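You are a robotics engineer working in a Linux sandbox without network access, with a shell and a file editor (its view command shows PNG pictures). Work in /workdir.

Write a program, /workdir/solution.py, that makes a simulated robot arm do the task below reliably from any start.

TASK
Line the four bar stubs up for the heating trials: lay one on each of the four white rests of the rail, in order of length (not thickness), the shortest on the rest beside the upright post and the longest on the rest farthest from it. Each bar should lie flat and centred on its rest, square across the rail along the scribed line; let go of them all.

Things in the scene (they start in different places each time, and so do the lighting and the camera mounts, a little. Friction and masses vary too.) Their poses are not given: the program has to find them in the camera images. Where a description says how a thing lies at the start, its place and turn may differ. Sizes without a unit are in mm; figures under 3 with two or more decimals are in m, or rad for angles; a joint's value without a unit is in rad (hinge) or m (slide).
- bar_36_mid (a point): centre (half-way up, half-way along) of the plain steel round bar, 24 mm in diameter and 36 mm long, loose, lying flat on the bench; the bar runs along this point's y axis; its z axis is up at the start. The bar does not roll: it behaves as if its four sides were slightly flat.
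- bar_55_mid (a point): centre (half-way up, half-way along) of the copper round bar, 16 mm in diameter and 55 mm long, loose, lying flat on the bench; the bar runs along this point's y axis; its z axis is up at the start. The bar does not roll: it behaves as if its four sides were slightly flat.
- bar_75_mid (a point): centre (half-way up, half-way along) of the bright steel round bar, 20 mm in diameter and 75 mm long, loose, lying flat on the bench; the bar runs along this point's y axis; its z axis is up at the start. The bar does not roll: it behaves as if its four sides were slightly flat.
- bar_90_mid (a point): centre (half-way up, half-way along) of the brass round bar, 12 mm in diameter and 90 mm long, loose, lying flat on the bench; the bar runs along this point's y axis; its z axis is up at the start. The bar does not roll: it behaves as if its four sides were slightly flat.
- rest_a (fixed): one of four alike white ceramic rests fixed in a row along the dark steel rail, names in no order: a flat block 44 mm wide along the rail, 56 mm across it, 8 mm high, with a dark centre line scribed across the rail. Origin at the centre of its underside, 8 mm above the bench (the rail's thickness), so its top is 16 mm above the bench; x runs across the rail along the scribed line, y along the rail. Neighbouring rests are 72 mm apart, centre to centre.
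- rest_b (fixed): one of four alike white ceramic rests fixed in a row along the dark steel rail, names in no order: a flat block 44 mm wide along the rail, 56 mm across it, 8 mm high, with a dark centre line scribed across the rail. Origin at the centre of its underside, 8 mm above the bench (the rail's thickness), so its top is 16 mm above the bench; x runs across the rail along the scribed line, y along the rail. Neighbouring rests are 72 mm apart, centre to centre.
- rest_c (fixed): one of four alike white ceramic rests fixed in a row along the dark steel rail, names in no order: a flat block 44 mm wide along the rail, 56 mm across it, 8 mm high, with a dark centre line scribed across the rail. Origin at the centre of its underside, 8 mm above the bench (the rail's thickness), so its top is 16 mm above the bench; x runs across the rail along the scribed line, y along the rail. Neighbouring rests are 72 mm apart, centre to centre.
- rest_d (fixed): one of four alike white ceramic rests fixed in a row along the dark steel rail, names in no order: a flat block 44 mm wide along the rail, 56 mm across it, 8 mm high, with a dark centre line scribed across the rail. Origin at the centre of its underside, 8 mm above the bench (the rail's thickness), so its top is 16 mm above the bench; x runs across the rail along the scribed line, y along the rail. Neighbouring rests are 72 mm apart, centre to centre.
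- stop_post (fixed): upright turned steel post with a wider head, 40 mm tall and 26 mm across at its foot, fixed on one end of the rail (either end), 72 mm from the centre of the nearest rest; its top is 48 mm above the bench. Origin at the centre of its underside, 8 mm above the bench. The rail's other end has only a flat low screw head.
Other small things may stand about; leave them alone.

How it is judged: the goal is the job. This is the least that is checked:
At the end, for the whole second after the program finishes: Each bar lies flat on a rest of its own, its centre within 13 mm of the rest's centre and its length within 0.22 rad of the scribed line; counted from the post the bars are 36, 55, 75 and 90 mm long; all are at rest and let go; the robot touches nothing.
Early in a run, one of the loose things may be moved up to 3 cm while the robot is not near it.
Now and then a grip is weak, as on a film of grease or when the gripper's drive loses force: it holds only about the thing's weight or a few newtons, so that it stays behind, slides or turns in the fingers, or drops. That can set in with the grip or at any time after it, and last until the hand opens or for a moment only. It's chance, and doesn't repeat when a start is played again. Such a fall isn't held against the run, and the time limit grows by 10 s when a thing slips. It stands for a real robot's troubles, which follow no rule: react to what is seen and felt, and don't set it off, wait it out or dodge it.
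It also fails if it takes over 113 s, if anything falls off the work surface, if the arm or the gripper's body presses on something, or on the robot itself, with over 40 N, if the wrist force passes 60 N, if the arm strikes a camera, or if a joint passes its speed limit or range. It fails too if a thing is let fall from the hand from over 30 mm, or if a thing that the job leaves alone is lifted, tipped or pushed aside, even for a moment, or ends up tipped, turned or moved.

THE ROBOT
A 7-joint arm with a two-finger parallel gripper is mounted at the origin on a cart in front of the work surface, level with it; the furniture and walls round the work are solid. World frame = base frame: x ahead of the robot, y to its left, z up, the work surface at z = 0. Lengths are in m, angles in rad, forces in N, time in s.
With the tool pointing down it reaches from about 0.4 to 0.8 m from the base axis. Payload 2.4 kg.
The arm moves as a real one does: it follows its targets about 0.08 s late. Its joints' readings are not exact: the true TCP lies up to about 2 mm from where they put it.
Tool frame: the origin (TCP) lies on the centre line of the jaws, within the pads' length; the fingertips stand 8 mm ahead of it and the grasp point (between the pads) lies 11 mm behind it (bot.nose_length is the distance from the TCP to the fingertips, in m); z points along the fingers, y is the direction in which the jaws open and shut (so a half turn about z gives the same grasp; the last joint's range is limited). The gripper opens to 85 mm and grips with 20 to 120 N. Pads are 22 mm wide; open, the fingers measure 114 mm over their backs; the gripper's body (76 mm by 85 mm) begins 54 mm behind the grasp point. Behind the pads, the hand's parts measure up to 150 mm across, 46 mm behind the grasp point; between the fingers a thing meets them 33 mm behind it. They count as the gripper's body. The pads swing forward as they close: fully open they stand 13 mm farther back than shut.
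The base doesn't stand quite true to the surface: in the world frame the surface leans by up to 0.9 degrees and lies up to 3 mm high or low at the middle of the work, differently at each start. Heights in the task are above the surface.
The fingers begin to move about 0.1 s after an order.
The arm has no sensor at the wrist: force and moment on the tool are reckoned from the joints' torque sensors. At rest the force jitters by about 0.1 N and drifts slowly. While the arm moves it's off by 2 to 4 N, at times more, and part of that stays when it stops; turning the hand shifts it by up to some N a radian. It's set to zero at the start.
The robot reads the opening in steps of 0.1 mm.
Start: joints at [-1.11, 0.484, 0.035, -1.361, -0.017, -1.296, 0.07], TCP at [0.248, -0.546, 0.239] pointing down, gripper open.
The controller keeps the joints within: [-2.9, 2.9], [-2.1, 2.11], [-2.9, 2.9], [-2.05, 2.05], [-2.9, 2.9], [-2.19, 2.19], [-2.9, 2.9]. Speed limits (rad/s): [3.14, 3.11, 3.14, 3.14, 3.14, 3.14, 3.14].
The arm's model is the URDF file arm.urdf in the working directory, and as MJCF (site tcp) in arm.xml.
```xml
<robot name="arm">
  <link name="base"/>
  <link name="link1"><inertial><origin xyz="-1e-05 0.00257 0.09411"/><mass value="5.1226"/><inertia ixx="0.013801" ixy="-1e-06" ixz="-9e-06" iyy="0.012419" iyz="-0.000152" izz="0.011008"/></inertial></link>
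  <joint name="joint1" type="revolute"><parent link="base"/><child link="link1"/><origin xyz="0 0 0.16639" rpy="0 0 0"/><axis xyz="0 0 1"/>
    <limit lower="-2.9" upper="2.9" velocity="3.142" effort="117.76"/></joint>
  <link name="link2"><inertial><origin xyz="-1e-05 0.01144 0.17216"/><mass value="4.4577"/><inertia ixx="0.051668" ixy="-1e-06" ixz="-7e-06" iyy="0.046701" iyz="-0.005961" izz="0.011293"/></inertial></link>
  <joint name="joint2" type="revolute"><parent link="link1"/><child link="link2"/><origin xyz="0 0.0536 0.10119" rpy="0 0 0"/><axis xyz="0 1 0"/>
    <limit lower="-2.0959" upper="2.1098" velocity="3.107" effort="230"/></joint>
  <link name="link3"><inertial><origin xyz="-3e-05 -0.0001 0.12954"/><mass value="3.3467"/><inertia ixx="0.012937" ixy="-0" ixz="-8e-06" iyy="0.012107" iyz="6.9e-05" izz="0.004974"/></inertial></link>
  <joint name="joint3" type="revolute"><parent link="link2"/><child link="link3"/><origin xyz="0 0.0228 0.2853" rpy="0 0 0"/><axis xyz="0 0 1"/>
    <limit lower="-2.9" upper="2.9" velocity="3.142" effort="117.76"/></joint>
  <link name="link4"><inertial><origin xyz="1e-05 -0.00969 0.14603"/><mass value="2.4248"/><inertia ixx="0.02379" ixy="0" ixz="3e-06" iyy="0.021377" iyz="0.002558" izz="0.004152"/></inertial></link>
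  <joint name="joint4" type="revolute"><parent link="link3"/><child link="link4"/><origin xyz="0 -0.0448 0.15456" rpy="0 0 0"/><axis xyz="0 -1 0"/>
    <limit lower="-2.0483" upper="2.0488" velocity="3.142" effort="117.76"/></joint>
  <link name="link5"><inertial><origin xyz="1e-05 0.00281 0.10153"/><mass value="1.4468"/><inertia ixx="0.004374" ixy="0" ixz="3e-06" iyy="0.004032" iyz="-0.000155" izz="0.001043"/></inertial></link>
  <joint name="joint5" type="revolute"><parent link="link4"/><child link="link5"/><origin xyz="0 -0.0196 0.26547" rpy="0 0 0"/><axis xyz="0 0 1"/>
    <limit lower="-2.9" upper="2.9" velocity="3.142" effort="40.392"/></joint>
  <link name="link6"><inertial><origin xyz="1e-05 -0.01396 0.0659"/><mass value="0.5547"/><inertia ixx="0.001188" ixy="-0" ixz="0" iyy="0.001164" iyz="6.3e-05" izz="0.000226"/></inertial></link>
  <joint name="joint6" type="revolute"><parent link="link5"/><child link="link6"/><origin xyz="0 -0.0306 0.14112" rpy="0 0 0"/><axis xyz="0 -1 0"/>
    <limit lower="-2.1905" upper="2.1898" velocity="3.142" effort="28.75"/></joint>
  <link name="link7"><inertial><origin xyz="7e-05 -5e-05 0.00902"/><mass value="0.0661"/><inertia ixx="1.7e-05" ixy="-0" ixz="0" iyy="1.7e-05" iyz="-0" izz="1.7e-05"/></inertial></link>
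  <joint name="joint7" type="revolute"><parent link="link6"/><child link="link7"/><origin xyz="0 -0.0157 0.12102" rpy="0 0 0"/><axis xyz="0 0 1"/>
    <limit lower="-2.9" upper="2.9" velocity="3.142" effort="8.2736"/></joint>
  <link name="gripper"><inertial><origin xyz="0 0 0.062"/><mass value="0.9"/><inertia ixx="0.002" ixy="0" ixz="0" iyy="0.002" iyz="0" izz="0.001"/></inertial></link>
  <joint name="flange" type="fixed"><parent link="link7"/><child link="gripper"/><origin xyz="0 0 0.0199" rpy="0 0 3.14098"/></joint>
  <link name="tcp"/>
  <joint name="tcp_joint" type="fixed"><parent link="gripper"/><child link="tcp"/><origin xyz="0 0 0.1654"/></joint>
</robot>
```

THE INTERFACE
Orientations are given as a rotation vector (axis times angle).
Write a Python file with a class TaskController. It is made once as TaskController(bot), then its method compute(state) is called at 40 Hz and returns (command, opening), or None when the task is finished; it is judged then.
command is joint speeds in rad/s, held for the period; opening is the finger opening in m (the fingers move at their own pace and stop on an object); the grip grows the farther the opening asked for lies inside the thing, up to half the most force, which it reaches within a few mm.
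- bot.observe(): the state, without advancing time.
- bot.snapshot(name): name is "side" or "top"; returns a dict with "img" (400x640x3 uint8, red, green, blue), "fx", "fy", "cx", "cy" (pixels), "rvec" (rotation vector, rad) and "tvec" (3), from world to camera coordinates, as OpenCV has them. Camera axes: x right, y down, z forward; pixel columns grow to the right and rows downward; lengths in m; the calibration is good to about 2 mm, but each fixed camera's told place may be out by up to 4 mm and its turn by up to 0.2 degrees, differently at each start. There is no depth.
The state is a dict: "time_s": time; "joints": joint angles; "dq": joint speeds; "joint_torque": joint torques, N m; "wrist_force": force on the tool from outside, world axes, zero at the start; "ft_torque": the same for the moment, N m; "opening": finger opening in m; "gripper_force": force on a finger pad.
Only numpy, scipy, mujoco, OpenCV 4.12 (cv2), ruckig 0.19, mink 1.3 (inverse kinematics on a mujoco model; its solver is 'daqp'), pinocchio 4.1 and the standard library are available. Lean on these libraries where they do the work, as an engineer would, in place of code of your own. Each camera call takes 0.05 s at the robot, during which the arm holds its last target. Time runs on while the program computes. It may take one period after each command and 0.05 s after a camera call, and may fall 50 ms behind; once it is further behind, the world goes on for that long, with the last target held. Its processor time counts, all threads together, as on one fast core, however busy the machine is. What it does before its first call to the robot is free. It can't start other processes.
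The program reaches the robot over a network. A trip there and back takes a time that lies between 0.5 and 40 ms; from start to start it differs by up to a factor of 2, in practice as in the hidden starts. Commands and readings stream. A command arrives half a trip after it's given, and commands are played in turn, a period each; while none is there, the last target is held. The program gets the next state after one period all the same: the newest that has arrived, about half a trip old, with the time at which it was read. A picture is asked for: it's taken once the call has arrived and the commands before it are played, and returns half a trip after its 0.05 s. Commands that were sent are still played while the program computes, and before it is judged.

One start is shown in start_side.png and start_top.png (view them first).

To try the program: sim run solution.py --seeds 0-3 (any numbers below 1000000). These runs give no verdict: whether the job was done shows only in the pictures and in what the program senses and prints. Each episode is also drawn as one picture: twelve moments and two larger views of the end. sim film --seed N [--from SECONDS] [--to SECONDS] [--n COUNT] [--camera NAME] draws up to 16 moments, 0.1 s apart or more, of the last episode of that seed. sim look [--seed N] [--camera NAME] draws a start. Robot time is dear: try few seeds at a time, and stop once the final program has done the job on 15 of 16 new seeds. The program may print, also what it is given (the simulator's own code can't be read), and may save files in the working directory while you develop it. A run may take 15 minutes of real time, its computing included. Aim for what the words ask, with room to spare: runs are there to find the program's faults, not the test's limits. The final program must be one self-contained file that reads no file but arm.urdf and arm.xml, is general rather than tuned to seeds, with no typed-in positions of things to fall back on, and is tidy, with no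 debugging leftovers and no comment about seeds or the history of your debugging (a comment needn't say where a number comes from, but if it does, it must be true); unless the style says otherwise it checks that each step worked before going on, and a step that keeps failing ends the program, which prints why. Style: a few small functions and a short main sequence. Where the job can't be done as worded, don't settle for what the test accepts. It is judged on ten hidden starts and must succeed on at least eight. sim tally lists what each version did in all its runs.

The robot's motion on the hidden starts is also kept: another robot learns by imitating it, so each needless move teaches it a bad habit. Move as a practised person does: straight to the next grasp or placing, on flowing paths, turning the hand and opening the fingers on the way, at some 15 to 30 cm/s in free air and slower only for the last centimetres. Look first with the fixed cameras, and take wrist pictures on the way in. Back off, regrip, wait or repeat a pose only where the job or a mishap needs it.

View /workdir/start_side.png

View /workdir/start_top.png

```bash
cd /workdir; ls -la; cat arm.xml; sim --help; sim run --help; nproc
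```

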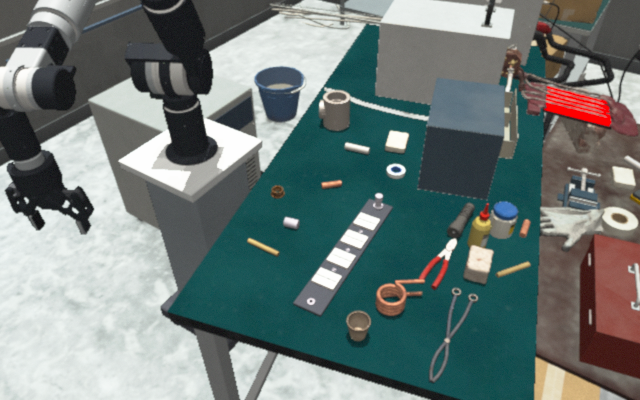

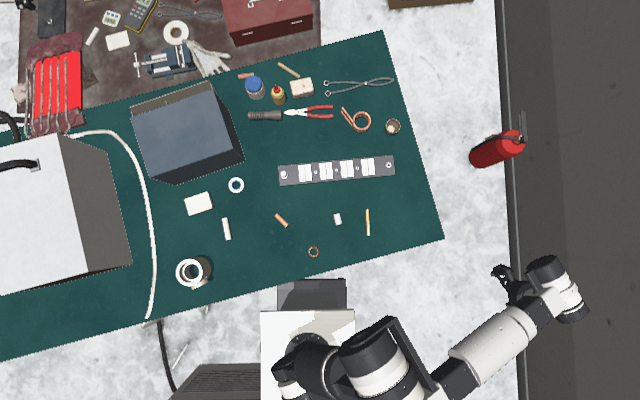

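```text
total 800
drwxr-xr-x  3 agent agent   4096 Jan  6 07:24 .
drwxr-xr-x 23 root  root    4096 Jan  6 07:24 ..
-rw-r--r--  1 agent agent   3470 Jan  1  1970 arm.urdf
-rw-r--r--  1 agent agent   2407 Jan  1  1970 arm.xml
drwxr-xr-x  2 agent agent   4096 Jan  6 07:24 pics
-rw-r--r--  1 agent agent 409107 Jan  1  1970 start_side.png
-rw-r--r--  1 agent agent 385586 Jan  1  1970 start_top.png
<mujoco model="arm">
  <compiler angle="radian" eulerseq="XYZ"/>
  <worldbody>
    <body name="link1" pos="0 0 0.16639" euler="0 0 0">
      <joint name="joint1" axis="0 0 1" range="-2.9 2.9" armature="2.84"/>
      <inertial pos="-1e-05 0.00257 0.09411" mass="5.1226" fullinertia="0.013801 0.012419 0.011008 -1e-06 -9e-06 -0.000152"/>
      <body name="link2" pos="0 0.0536 0.10119" euler="0 0 0">
        <joint name="joint2" axis="0 1 0" range="-2.0959 2.1098" armature="7.35"/>
        <inertial pos="-1e-05 0.01144 0.17216" mass="4.4577" fullinertia="0.051668 0.046701 0.011293 -1e-06 -7e-06 -0.005961"/>
        <body name="link3" pos="0 0.0228 0.2853" euler="0 0 0">
          <joint name="joint3" axis="0 0 1" range="-2.9 2.9" armature="2.54"/>
          <inertial pos="-3e-05 -0.0001 0.12954" mass="3.3467" fullinertia="0.012937 0.012107 0.004974 -0 -8e-06 6.9e-05"/>
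          <body name="link4" pos="0 -0.0448 0.15456" euler="0 0 0">
            <joint name="joint4" axis="0 -1 0" range="-2.0483 2.0488" armature="2.45"/>
            <inertial pos="1e-05 -0.00969 0.14603" mass="2.4248" fullinertia="0.02379 0.021377 0.004152 0 3e-06 0.002558"/>
            <body name="link5" pos="0 -0.0196 0.26547" euler="0 0 0">
              <joint name="joint5" axis="0 0 1" range="-2.9 2.9" armature="0.261"/>
              <inertial pos="1e-05 0.00281 0.10153" mass="1.4468" fullinertia="0.004374 0.004032 0.001043 0 3e-06 -0.000155"/>
              <body name="link6" pos="0 -0.0306 0.14112" euler="0 0 0">
                <joint name="joint6" axis="0 -1 0" range="-2.1905 2.1898" armature="0.159"/>
                <inertial pos="1e-05 -0.01396 0.0659" mass="0.5547" fullinertia="0.001188 0.001164 0.000226 -0 0 6.3e-05"/>
                <body name="link7" pos="0 -0.0157 0.12102" euler="0 0 0">
                  <joint name="joint7" axis="0 0 1" range="-2.9 2.9" armature="0.0186"/>
                  <inertial pos="7e-05 -5e-05 0.00902" mass="0.0661" fullinertia="1.7e-05 1.7e-05 1.7e-05 -0 0 -0"/>
                  <body name="gripper" pos="0 0 0.0199" euler="0 0 3.14098">
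                    <inertial pos="0 0 0.062" mass="0.9" diaginertia="0.002 0.002 0.001"/>
                    <site name="tcp" pos="0 0 0.1654"/>
                  </body>
                </body>
              </body>
            </body>
          </body>
        </body>
      </body>
    </body>
  </worldbody>
</mujoco>usage: sim [-h] {run,look,film,tally} ...

positional arguments:
  {run,look,film,tally}

options:
  -h, --help            show this help message and exit
usage: sim run [-h] [--seeds SEEDS] [--film] program

positional arguments:
  program

options:
  -h, --help     show this help message and exit
  --seeds SEEDS
  --film
4
```

```bash
cd /workdir; sim look --help; sim film --help; sim tally; for s in 1 2; do sim look --seed $s; done; ls pics
```

```text
usage: sim look [-h] [--seed SEED] [--camera CAMERA]

options:
  -h, --help       show this help message and exit
  --seed SEED
  --camera CAMERA
usage: sim film [-h] [--seed SEED] [--from START] [--to STOP] [--n N]
                [--camera CAMERA]

options:
  -h, --help       show this help message and exit
  --seed SEED
  --from START
  --to STOP
  --n N
  --camera CAMERA
no runs yet
picture: /workdir/pics/look_1.png
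picture: /workdir/pics/look_2.png
look_1.png
look_2.png
```

View /workdir/pics/look_1.png

View /workdir/pics/look_2.png

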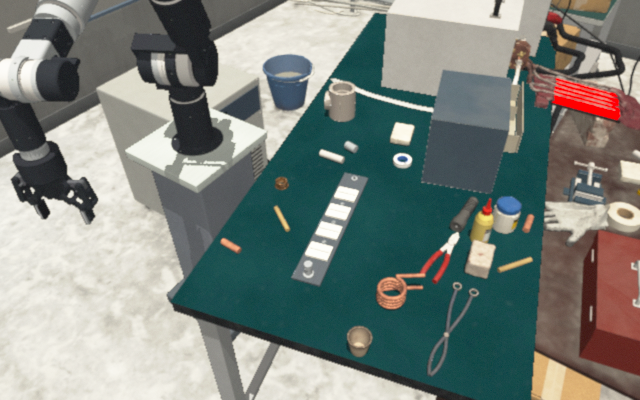

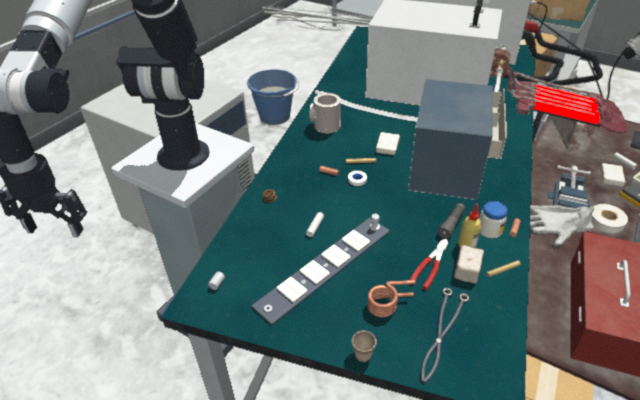

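```bash
cd /workdir; mkdir -p dev/data; cat > dev/capture.py <<'E'
import pickle, os, time, numpy as np
class TaskController:
    def __init__(self, bot):
        self.bot=bot
    def compute(self, state):
        d={n:self.bot.snapshot(n) for n in ("top","side")}
        d['top2']=self.bot.snapshot('top')
        d['state']=state
        k=len(os.listdir('/workdir/dev/data'))
        print(k, state, self.bot.nose_length, [a for a in dir(self.bot) if a[0]!='_'])
        pickle.dump(d,open('/workdir/dev/data/%03d_%d.pkl'%(k,os.getpid()),'wb'))
        return None
E
time sim run dev/capture.py --seeds 0-3; ls dev/data
```

```text
seed 0: ran (1.47 s)
  peaks (forces smoothed over 0.04 s; joint_speed as a share of its limit): {'wrist_N': 0.02, 'joint_speed': 0.0}
  printed:
    3 {'time_s': 0.0, 'joints': array([-1.11029046,  0.48551187,  0.03537081, -1.36186268, -0.01700935,
           -1.29650918,  0.07010267]), 'dq': array([-1.79523997e-03, -9.12808386e-04, -1.66387957e-03, -3.87858496e-04,
            9.85230788e-04,  3.24837932e-03, -6.24864432e-05]), 'joint_torque': array([-1.88870241e-01, -3.47479494e+01, -1.52829940e+00,  1.42783635e+01,
           -6.28370319e-01,  1.89358516e-02,  2.45909854e-02]), 'wrist_force': array([0., 0., 0.]), 'ft_torque': array([-0.00162221, -0.0010493 , -0.00244006]), 'gripper_force': 0.0, 'opening': 0.085455} 0.008 ['PlanningError', 'nose_length', 'observe', 'snapshot']
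seed 1: ran (1.47 s)
  peaks (forces smoothed over 0.04 s; joint_speed as a share of its limit): {'wrist_N': 0.02, 'joint_speed': 0.0}
  printed:
    0 {'time_s': 0.0, 'joints': array([-1.11032558,  0.48551612,  0.03535848, -1.36186374, -0.0170135 ,
           -1.29650299,  0.07009939]), 'dq': array([-0.00172778, -0.00018374,  0.00182615,  0.00143317,  0.00109208,
            0.00104104,  0.00078005]), 'joint_torque': array([ 3.59155400e-01, -3.48134755e+01, -1.28910658e+00,  1.42926396e+01,
           -5.72909242e-01,  2.26701950e-02,  2.41823571e-02]), 'wrist_force': array([0., 0., 0.]), 'ft_torque': array([ 0.00240787, -0.0055091 ,  0.00162992]), 'gripper_force': 0.0, 'opening': 0.085455} 0.008 ['PlanningError', 'nose_length', 'observe', 'snapshot']
seed 2: ran (1.47 s)
  peaks (forces smoothed over 0.04 s; joint_speed as a share of its limit): {'wrist_N': 0.02, 'joint_speed': 0.0}
  printed:
    1 {'time_s': 0.0, 'joints': array([-1.1102781 ,  0.4845201 ,  0.03537157, -1.36186625, -0.01700977,
           -1.29650458,  0.07010031]), 'dq': array([ 0.00117851,  0.00040988,  0.00125519, -0.00186231,  0.00104258,
            0.00052912,  0.00027708]), 'joint_torque': array([-3.11176201e-01, -3.88366644e+01, -1.60408843e+00,  1.42923503e+01,
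           -6.28665235e-01,  2.25524613e-02, -4.28072212e-03]), 'wrist_force': array([0., 0., 0.]), 'ft_torque': array([ 0.00060641,  0.0031637 , -0.00172307]), 'gripper_force': 0.0, 'opening': 0.085455} 0.008 ['PlanningError', 'nose_length', 'observe', 'snapshot']
seed 3: ran (1.47 s)
  peaks (forces smoothed over 0.04 s; joint_speed as a share of its limit): {'wrist_N': 0.02, 'joint_speed': 0.0}
  printed:
    2 {'time_s': 0.0, 'joints': array([-1.11026431,  0.48452108,  0.03537742, -1.36105687, -0.01700353,
           -1.29649892,  0.07010097]), 'dq': array([ 0.00027798,  0.00093502, -0.00021239, -0.00079011, -0.00028582,
           -0.00088772,  0.00017682]), 'joint_torque': array([-7.36669017e-01, -3.91987190e+01, -1.75042418e+00,  1.65907656e+01,
           -6.43781616e-01,  1.47232006e-02,  2.97492225e-02]), 'wrist_force': array([0., 0., 0.]), 'ft_torque': array([-0.00160254, -0.00222783, -0.00340673]), 'gripper_force': 0.0, 'opening': 0.085455} 0.008 ['PlanningError', 'nose_length', 'observe', 'snapshot']
4 run
000_980.pkl
001_984.pkl
002_986.pkl
003_978.pkl

real	0m17.164s
user	0m0.069s
sys	0m0.010s
```

```bash
cd /workdir; sed -i 's/print(k, state.*/print(k, os.getpid())/' dev/capture.py; sim run dev/capture.py --seeds 4-19 | grep -v peaks | grep -v printed | paste - - ; ls dev/data
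cat > dev/rect.py <<'E'
import pickle,glob,cv2,numpy as np
def rect(s,z=0.0,res=0.001,x=(0.2,0.95),y=(-0.5,0.55)):
    R=cv2.Rodrigues(np.array(s['rvec']))[0];K=np.array([[s['fx'],0,s['cx']],[0,s['fy'],s['cy']],[0,0,1]])
    A=np.array([[0,-res,x[1]],[-res,0,y[1]],[0,0,z]])
    A2=R@A;A2[:,2]+=s['tvec']
    return cv2.warpPerspective(s['img'],K@A2,(int((y[1]-y[0])/res),int((x[1]-x[0])/res)),flags=cv2.WARP_INVERSE_MAP|cv2.INTER_CUBIC)
if __name__=='__main__':
    fs=sorted(glob.glob('dev/data/*'))
    ims=[]
    for f in fs:
        d=pickle.load(open(f,'rb'))
        im=rect(d['top'],res=0.002).copy();cv2.putText(im,f[9:16],(5,20),0,.6,(255,255,0),2);ims.append(im)
    for n in('top','side'):
        s=d[n];R=cv2.Rodrigues(np.array(s['rvec']))[0];print(n,{k:v for k,v in s.items() if k!='img'},-R.T@s['tvec'])
    print(np.std(d['top']['img'].astype(float)-d['top2']['img'])/1.41)
    for k in range(2):
        cv2.imwrite(f'pics/m{k}.png',np.vstack([np.hstack(ims[k*8+i*3:k*8+i*3+3]) for i in range(4)])[...,::-1])
    d=pickle.load(open(fs[3],'rb'))
    cv2.imwrite('pics/r.png',np.vstack([rect(d['top']),rect(d['side'])])[...,::-1])
E
python dev/rect.py
```

```text
seed 4: ran (1.47 s)	    6 1037
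seed 5: ran (1.47 s)	    4 1039
seed 6: ran (1.47 s)	    5 1041
seed 7: ran (1.47 s)	    7 1042
seed 8: ran (1.47 s)	    11 1071
seed 9: ran (1.47 s)	    9 1074
seed 10: ran (1.47 s)	    8 1077
seed 11: ran (1.47 s)	    10 1080
seed 12: ran (1.47 s)	    13 1103
seed 13: ran (1.47 s)	    14 1106
seed 14: ran (1.47 s)	    12 1109
seed 15: ran (1.47 s)	    15 1112
seed 16: ran (1.47 s)	    19 1135
seed 17: ran (1.47 s)	    16 1138
seed 18: ran (1.47 s)	    17 1141
seed 19: ran (1.47 s)	    18 1144
16 run	
000_980.pkl
001_984.pkl
002_986.pkl
003_978.pkl
004_1039.pkl
005_1041.pkl
006_1037.pkl
007_1042.pkl
008_1077.pkl
009_1074.pkl
010_1080.pkl
011_1071.pkl
012_1109.pkl
013_1103.pkl
014_1106.pkl
015_1112.pkl
016_1138.pkl
017_1141.pkl
018_1144.pkl
019_1135.pkl
top {'fx': 396.7508289231711, 'fy': 396.7508289231711, 'cx': 316.3714462458487, 'cy': 201.06391340833915, 'rvec': array([ 2.17435236, -2.17949089,  0.10030813]), 'tvec': array([-0.02345406,  0.50909239,  1.34175279])} [ 0.38718645 -0.02086462  1.38191064]
side {'fx': 514.5588086619653, 'fy': 514.5588086619653, 'cx': 323.9827830770881, 'cy': 202.1351528986437, 'rvec': array([ 2.21610523,  0.70560516, -0.30728496]), 'tvec': array([-0.38661369, -0.19466777,  1.6089354 ])} [ 1.07578043 -0.86134215  0.93638931]
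1.2314044847907093
```

```bash
cd /workdir/dev/data; python - <<'E'
import os,glob
m={3:0,0:1,1:2,2:3,6:4,4:5,5:6,7:7,11:8,9:9,8:10,10:11,13:12,14:13,12:14,15:15,19:16,16:17,17:18,18:19}
for f in glob.glob('0*'): os.rename(f,'s%03d.pkl'%m[int(f[:3])])
E
cd /workdir; python dev/rect.py >/dev/null
```

View /workdir/pics/m0.png

View /workdir/pics/m1.png

View /workdir/pics/r.png

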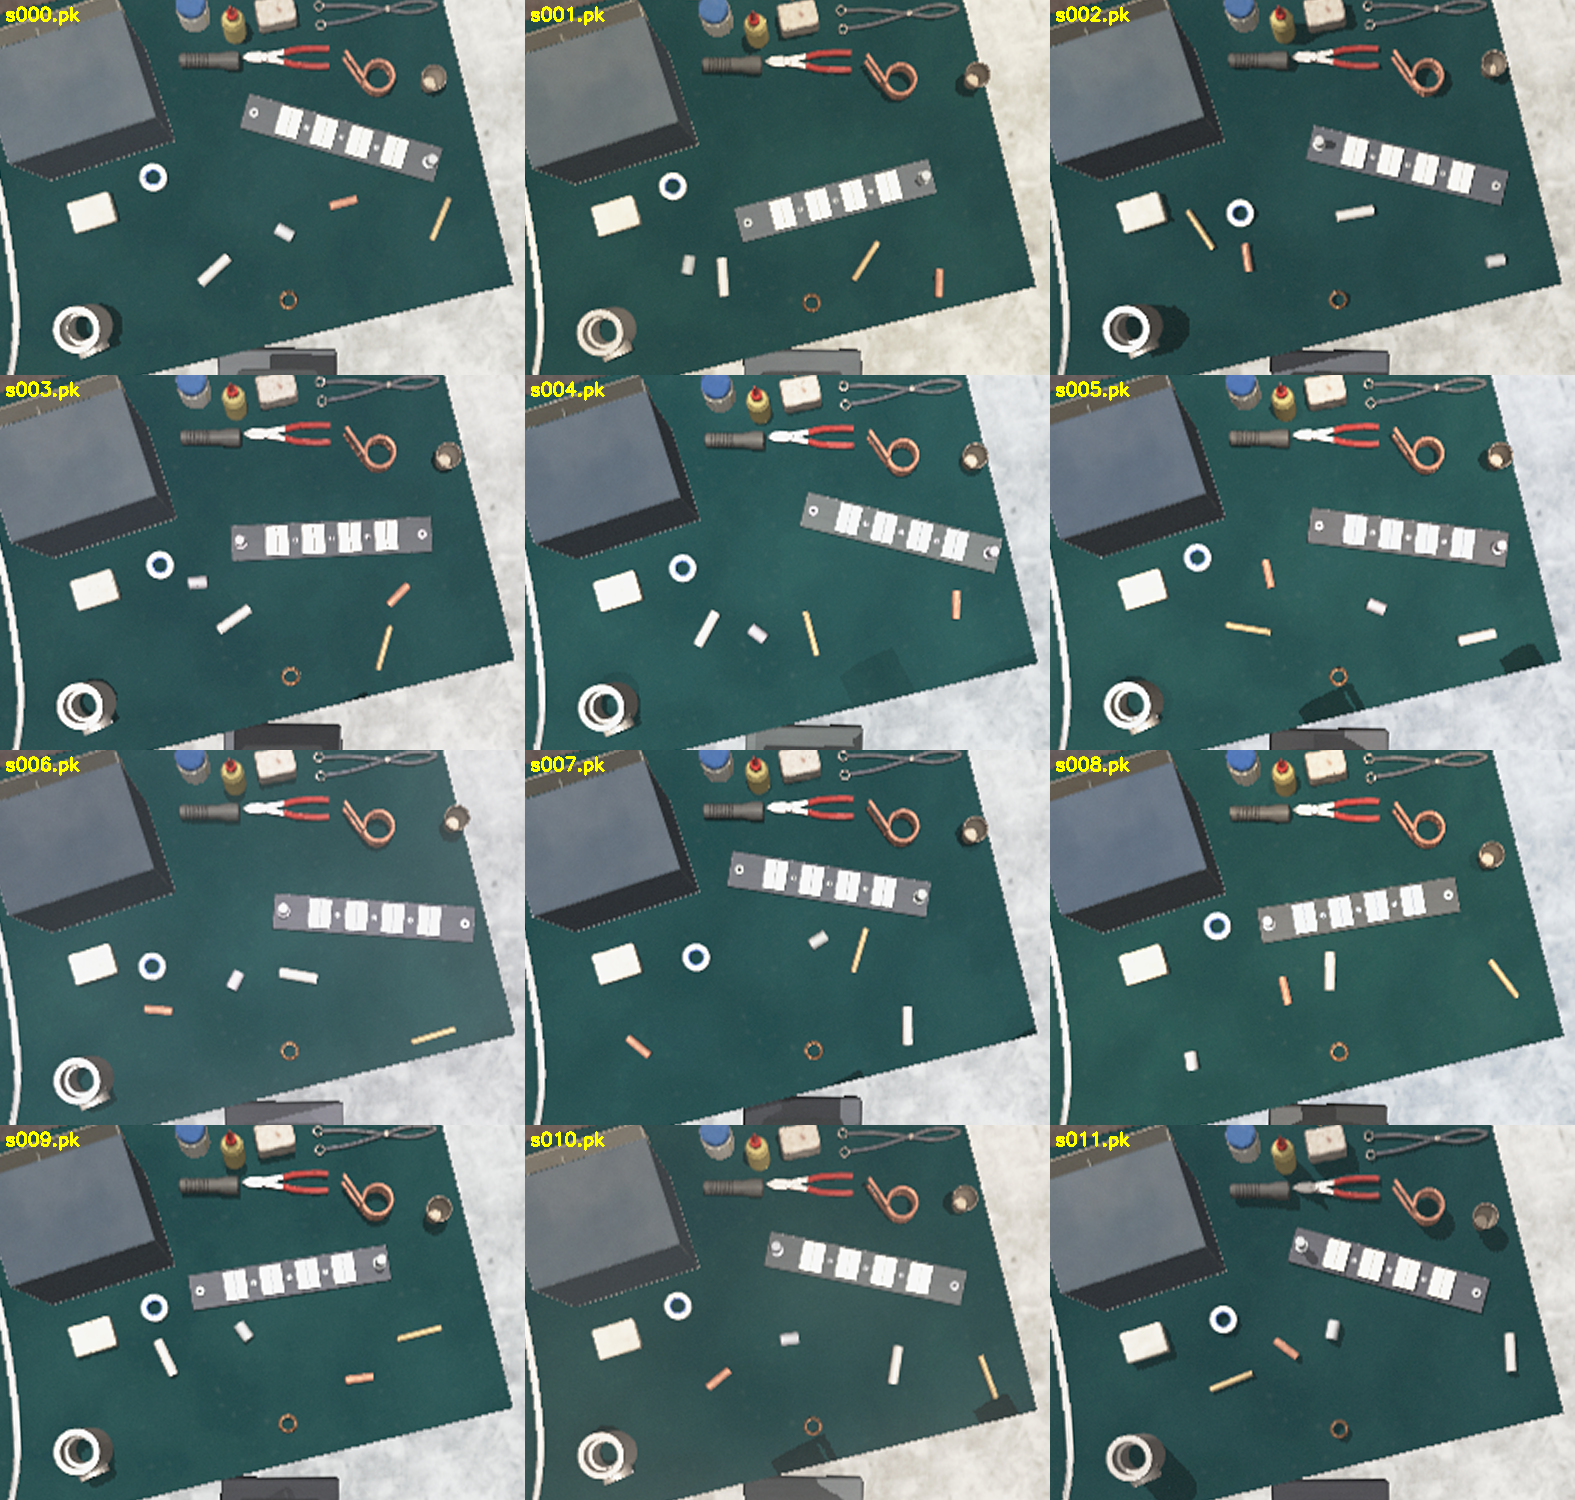

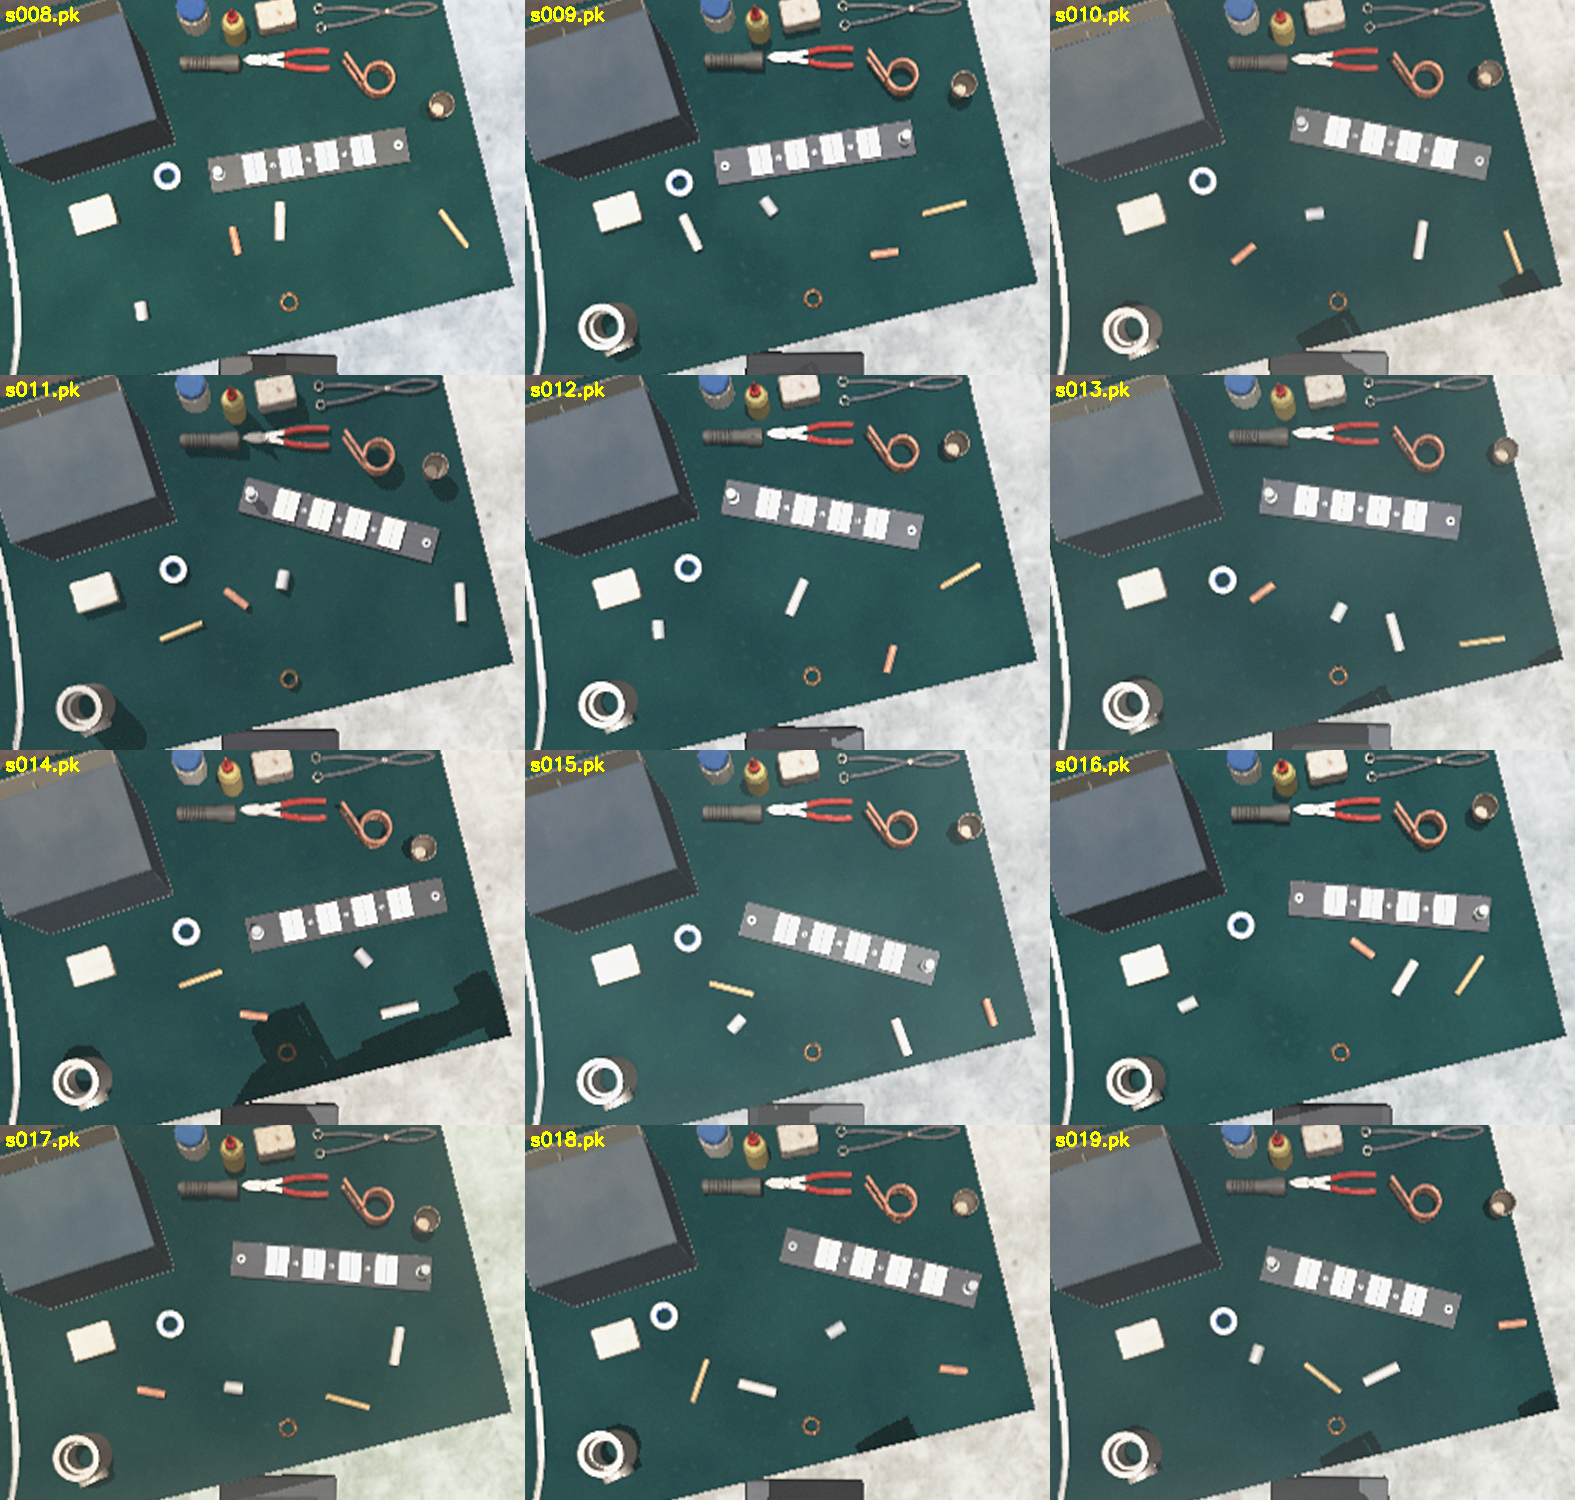

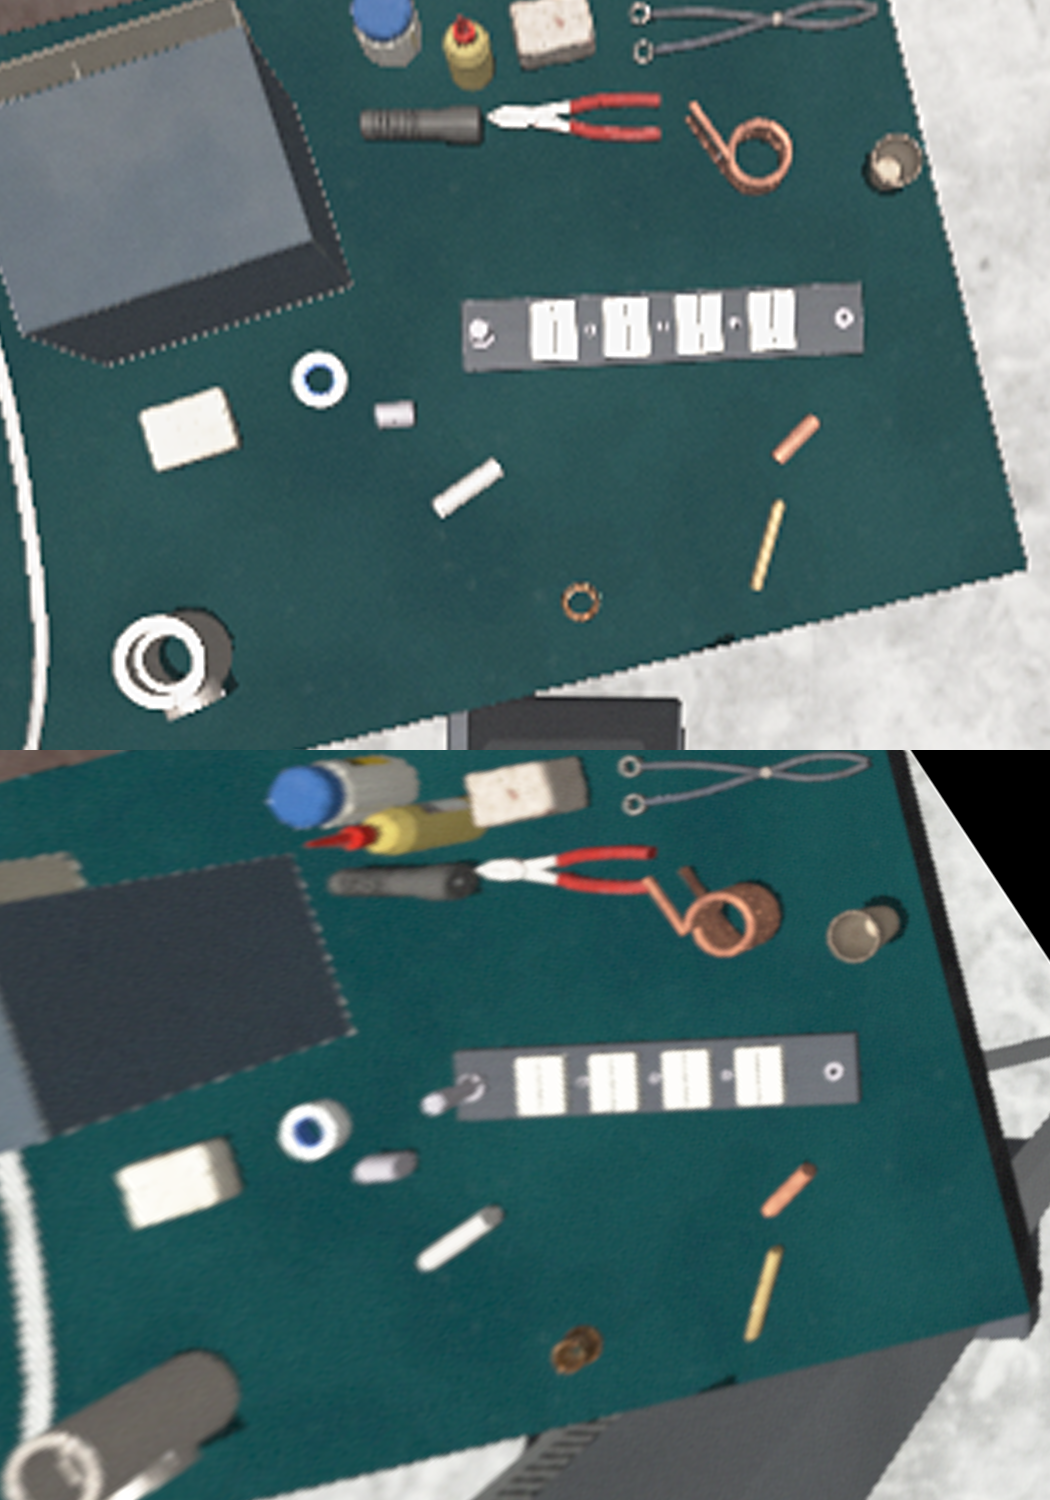

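```bash
cd /workdir; cat > dev/ik.py <<'E'
import mujoco,mink,numpy as np,time
m=mujoco.MjModel.from_xml_path('arm.xml')
q0=np.array([-1.11,0.484,0.035,-1.361,-0.017,-1.296,0.07])
c=mink.Configuration(m);c.update(q0)
T=c.get_transform_frame_to_world('tcp','site');print(T.as_matrix().round(3))
t=mink.FrameTask('tcp','site',1.0,0.3);p=mink.PostureTask(m,[0,0,.01,0,.01,0,0]);p.set_target(np.zeros(7))
lim=[mink.ConfigurationLimit(m,min_distance_from_limits=0.03)]
for z in(0.01,0.09):
  for r in(.48,.46,.44,.43,.42,.41,.40,.38):
    t.set_target(mink.SE3.from_rotation_and_translation(T.rotation(),np.array([r,0,z])))
    t0=time.time()
    for i in range(200): c.integrate_inplace(mink.solve_ik(c,[t,p],1,'daqp',1e-4,limits=lim),1)
    print(z,r,c.q.round(2),t.compute_error(c).round(4),(time.time()-t0)*5)
E
python dev/ik.py
python - <<'E'
import pickle,cv2,numpy as np
o=[]
for s in (14,10):
    d=pickle.load(open('/workdir/dev/data/s%03d.pkl'%s,'rb'))
    o.append(np.hstack([cv2.resize(d['top']['img'][130:290,220:440],None,fx=4,fy=4,interpolation=0),cv2.resize(d['side']['img'][160:320,200:420],None,fx=4,fy=4,interpolation=0)]))
cv2.imwrite('/workdir/pics/z.png',np.vstack(o)[...,::-1])
E
```

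View /workdir/pics/z.png

```text
[[ 0.414 -0.91   0.     0.248]
 [-0.91  -0.414 -0.001 -0.546]
 [ 0.001  0.    -1.     0.24 ]
 [ 0.     0.     0.     1.   ]]
0.01 0.48 [ 0.07  0.56 -0.   -1.93 -0.   -0.65  1.22] [-0.  0.  0. -0.  0. -0.] 0.4225492477416992
0.01 0.46 [ 0.08  0.53 -0.   -1.99 -0.   -0.62  1.22] [-0.  0.  0. -0.  0. -0.] 0.41994214057922363
0.01 0.44 [ 0.16  0.53 -0.1  -2.02  0.09 -0.6   1.14] [-0.0001  0.0002  0.      0.0006  0.0002 -0.    ] 0.4363834857940674
0.01 0.43 [ 0.24  0.54 -0.2  -2.02  0.18 -0.6   1.07] [-0.0002  0.0003  0.      0.0012  0.0005 -0.    ] 0.4487013816833496
0.01 0.42 [ 0.32  0.56 -0.3  -2.02  0.28 -0.61  0.98] [-0.0002  0.0005  0.0001  0.0019  0.0008 -0.    ] 0.414813756942749
0.01 0.41 [ 0.4   0.58 -0.4  -2.02  0.38 -0.62  0.9 ] [-0.0003  0.0008  0.0001  0.0026  0.0011 -0.    ] 0.4015636444091797
0.01 0.4 [ 0.48  0.61 -0.5  -2.02  0.48 -0.63  0.81] [-0.0005  0.001   0.0002  0.0035  0.0015 -0.    ] 0.29424428939819336
0.01 0.38 [ 0.64  0.7  -0.71 -2.02  0.72 -0.69  0.61] [-0.0008  0.0017  0.0003  0.006   0.0027 -0.    ] 0.35036802291870117
0.09 0.48 [ 0.07  0.42 -0.   -1.89 -0.   -0.83  1.22] [-0.  0.  0. -0.  0. -0.] 0.30144810676574707
0.09 0.46 [ 0.08  0.38 -0.   -1.95 -0.   -0.81  1.22] [-0.  0.  0. -0.  0.  0.] 0.26967287063598633
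0.09 0.44 [ 0.08  0.35 -0.   -2.   -0.   -0.79  1.22] [-0.  0.  0. -0.  0. -0.] 0.25726914405822754
0.09 0.43 [ 0.12  0.34 -0.05 -2.02  0.02 -0.79  1.2 ] [-0.      0.0001  0.      0.0002  0.0001  0.    ] 0.28425097465515137
0.09 0.42 [ 0.22  0.35 -0.17 -2.02  0.08 -0.78  1.16] [-0.0001  0.0002  0.0001  0.0007  0.0004  0.    ] 0.3226137161254883
0.09 0.41 [ 0.32  0.36 -0.28 -2.02  0.14 -0.78  1.11] [-0.0002  0.0004  0.0001  0.0013  0.0007  0.    ] 0.32111167907714844
0.09 0.4 [ 0.43  0.38 -0.4  -2.02  0.2  -0.78  1.05] [-0.0003  0.0006  0.0002  0.0019  0.001   0.    ] 0.32401323318481445
0.09 0.38 [ 0.63  0.44 -0.64 -2.02  0.36 -0.8   0.92] [-0.0005  0.0011  0.0004  0.0035  0.0018  0.    ] 0.3484368324279785
```

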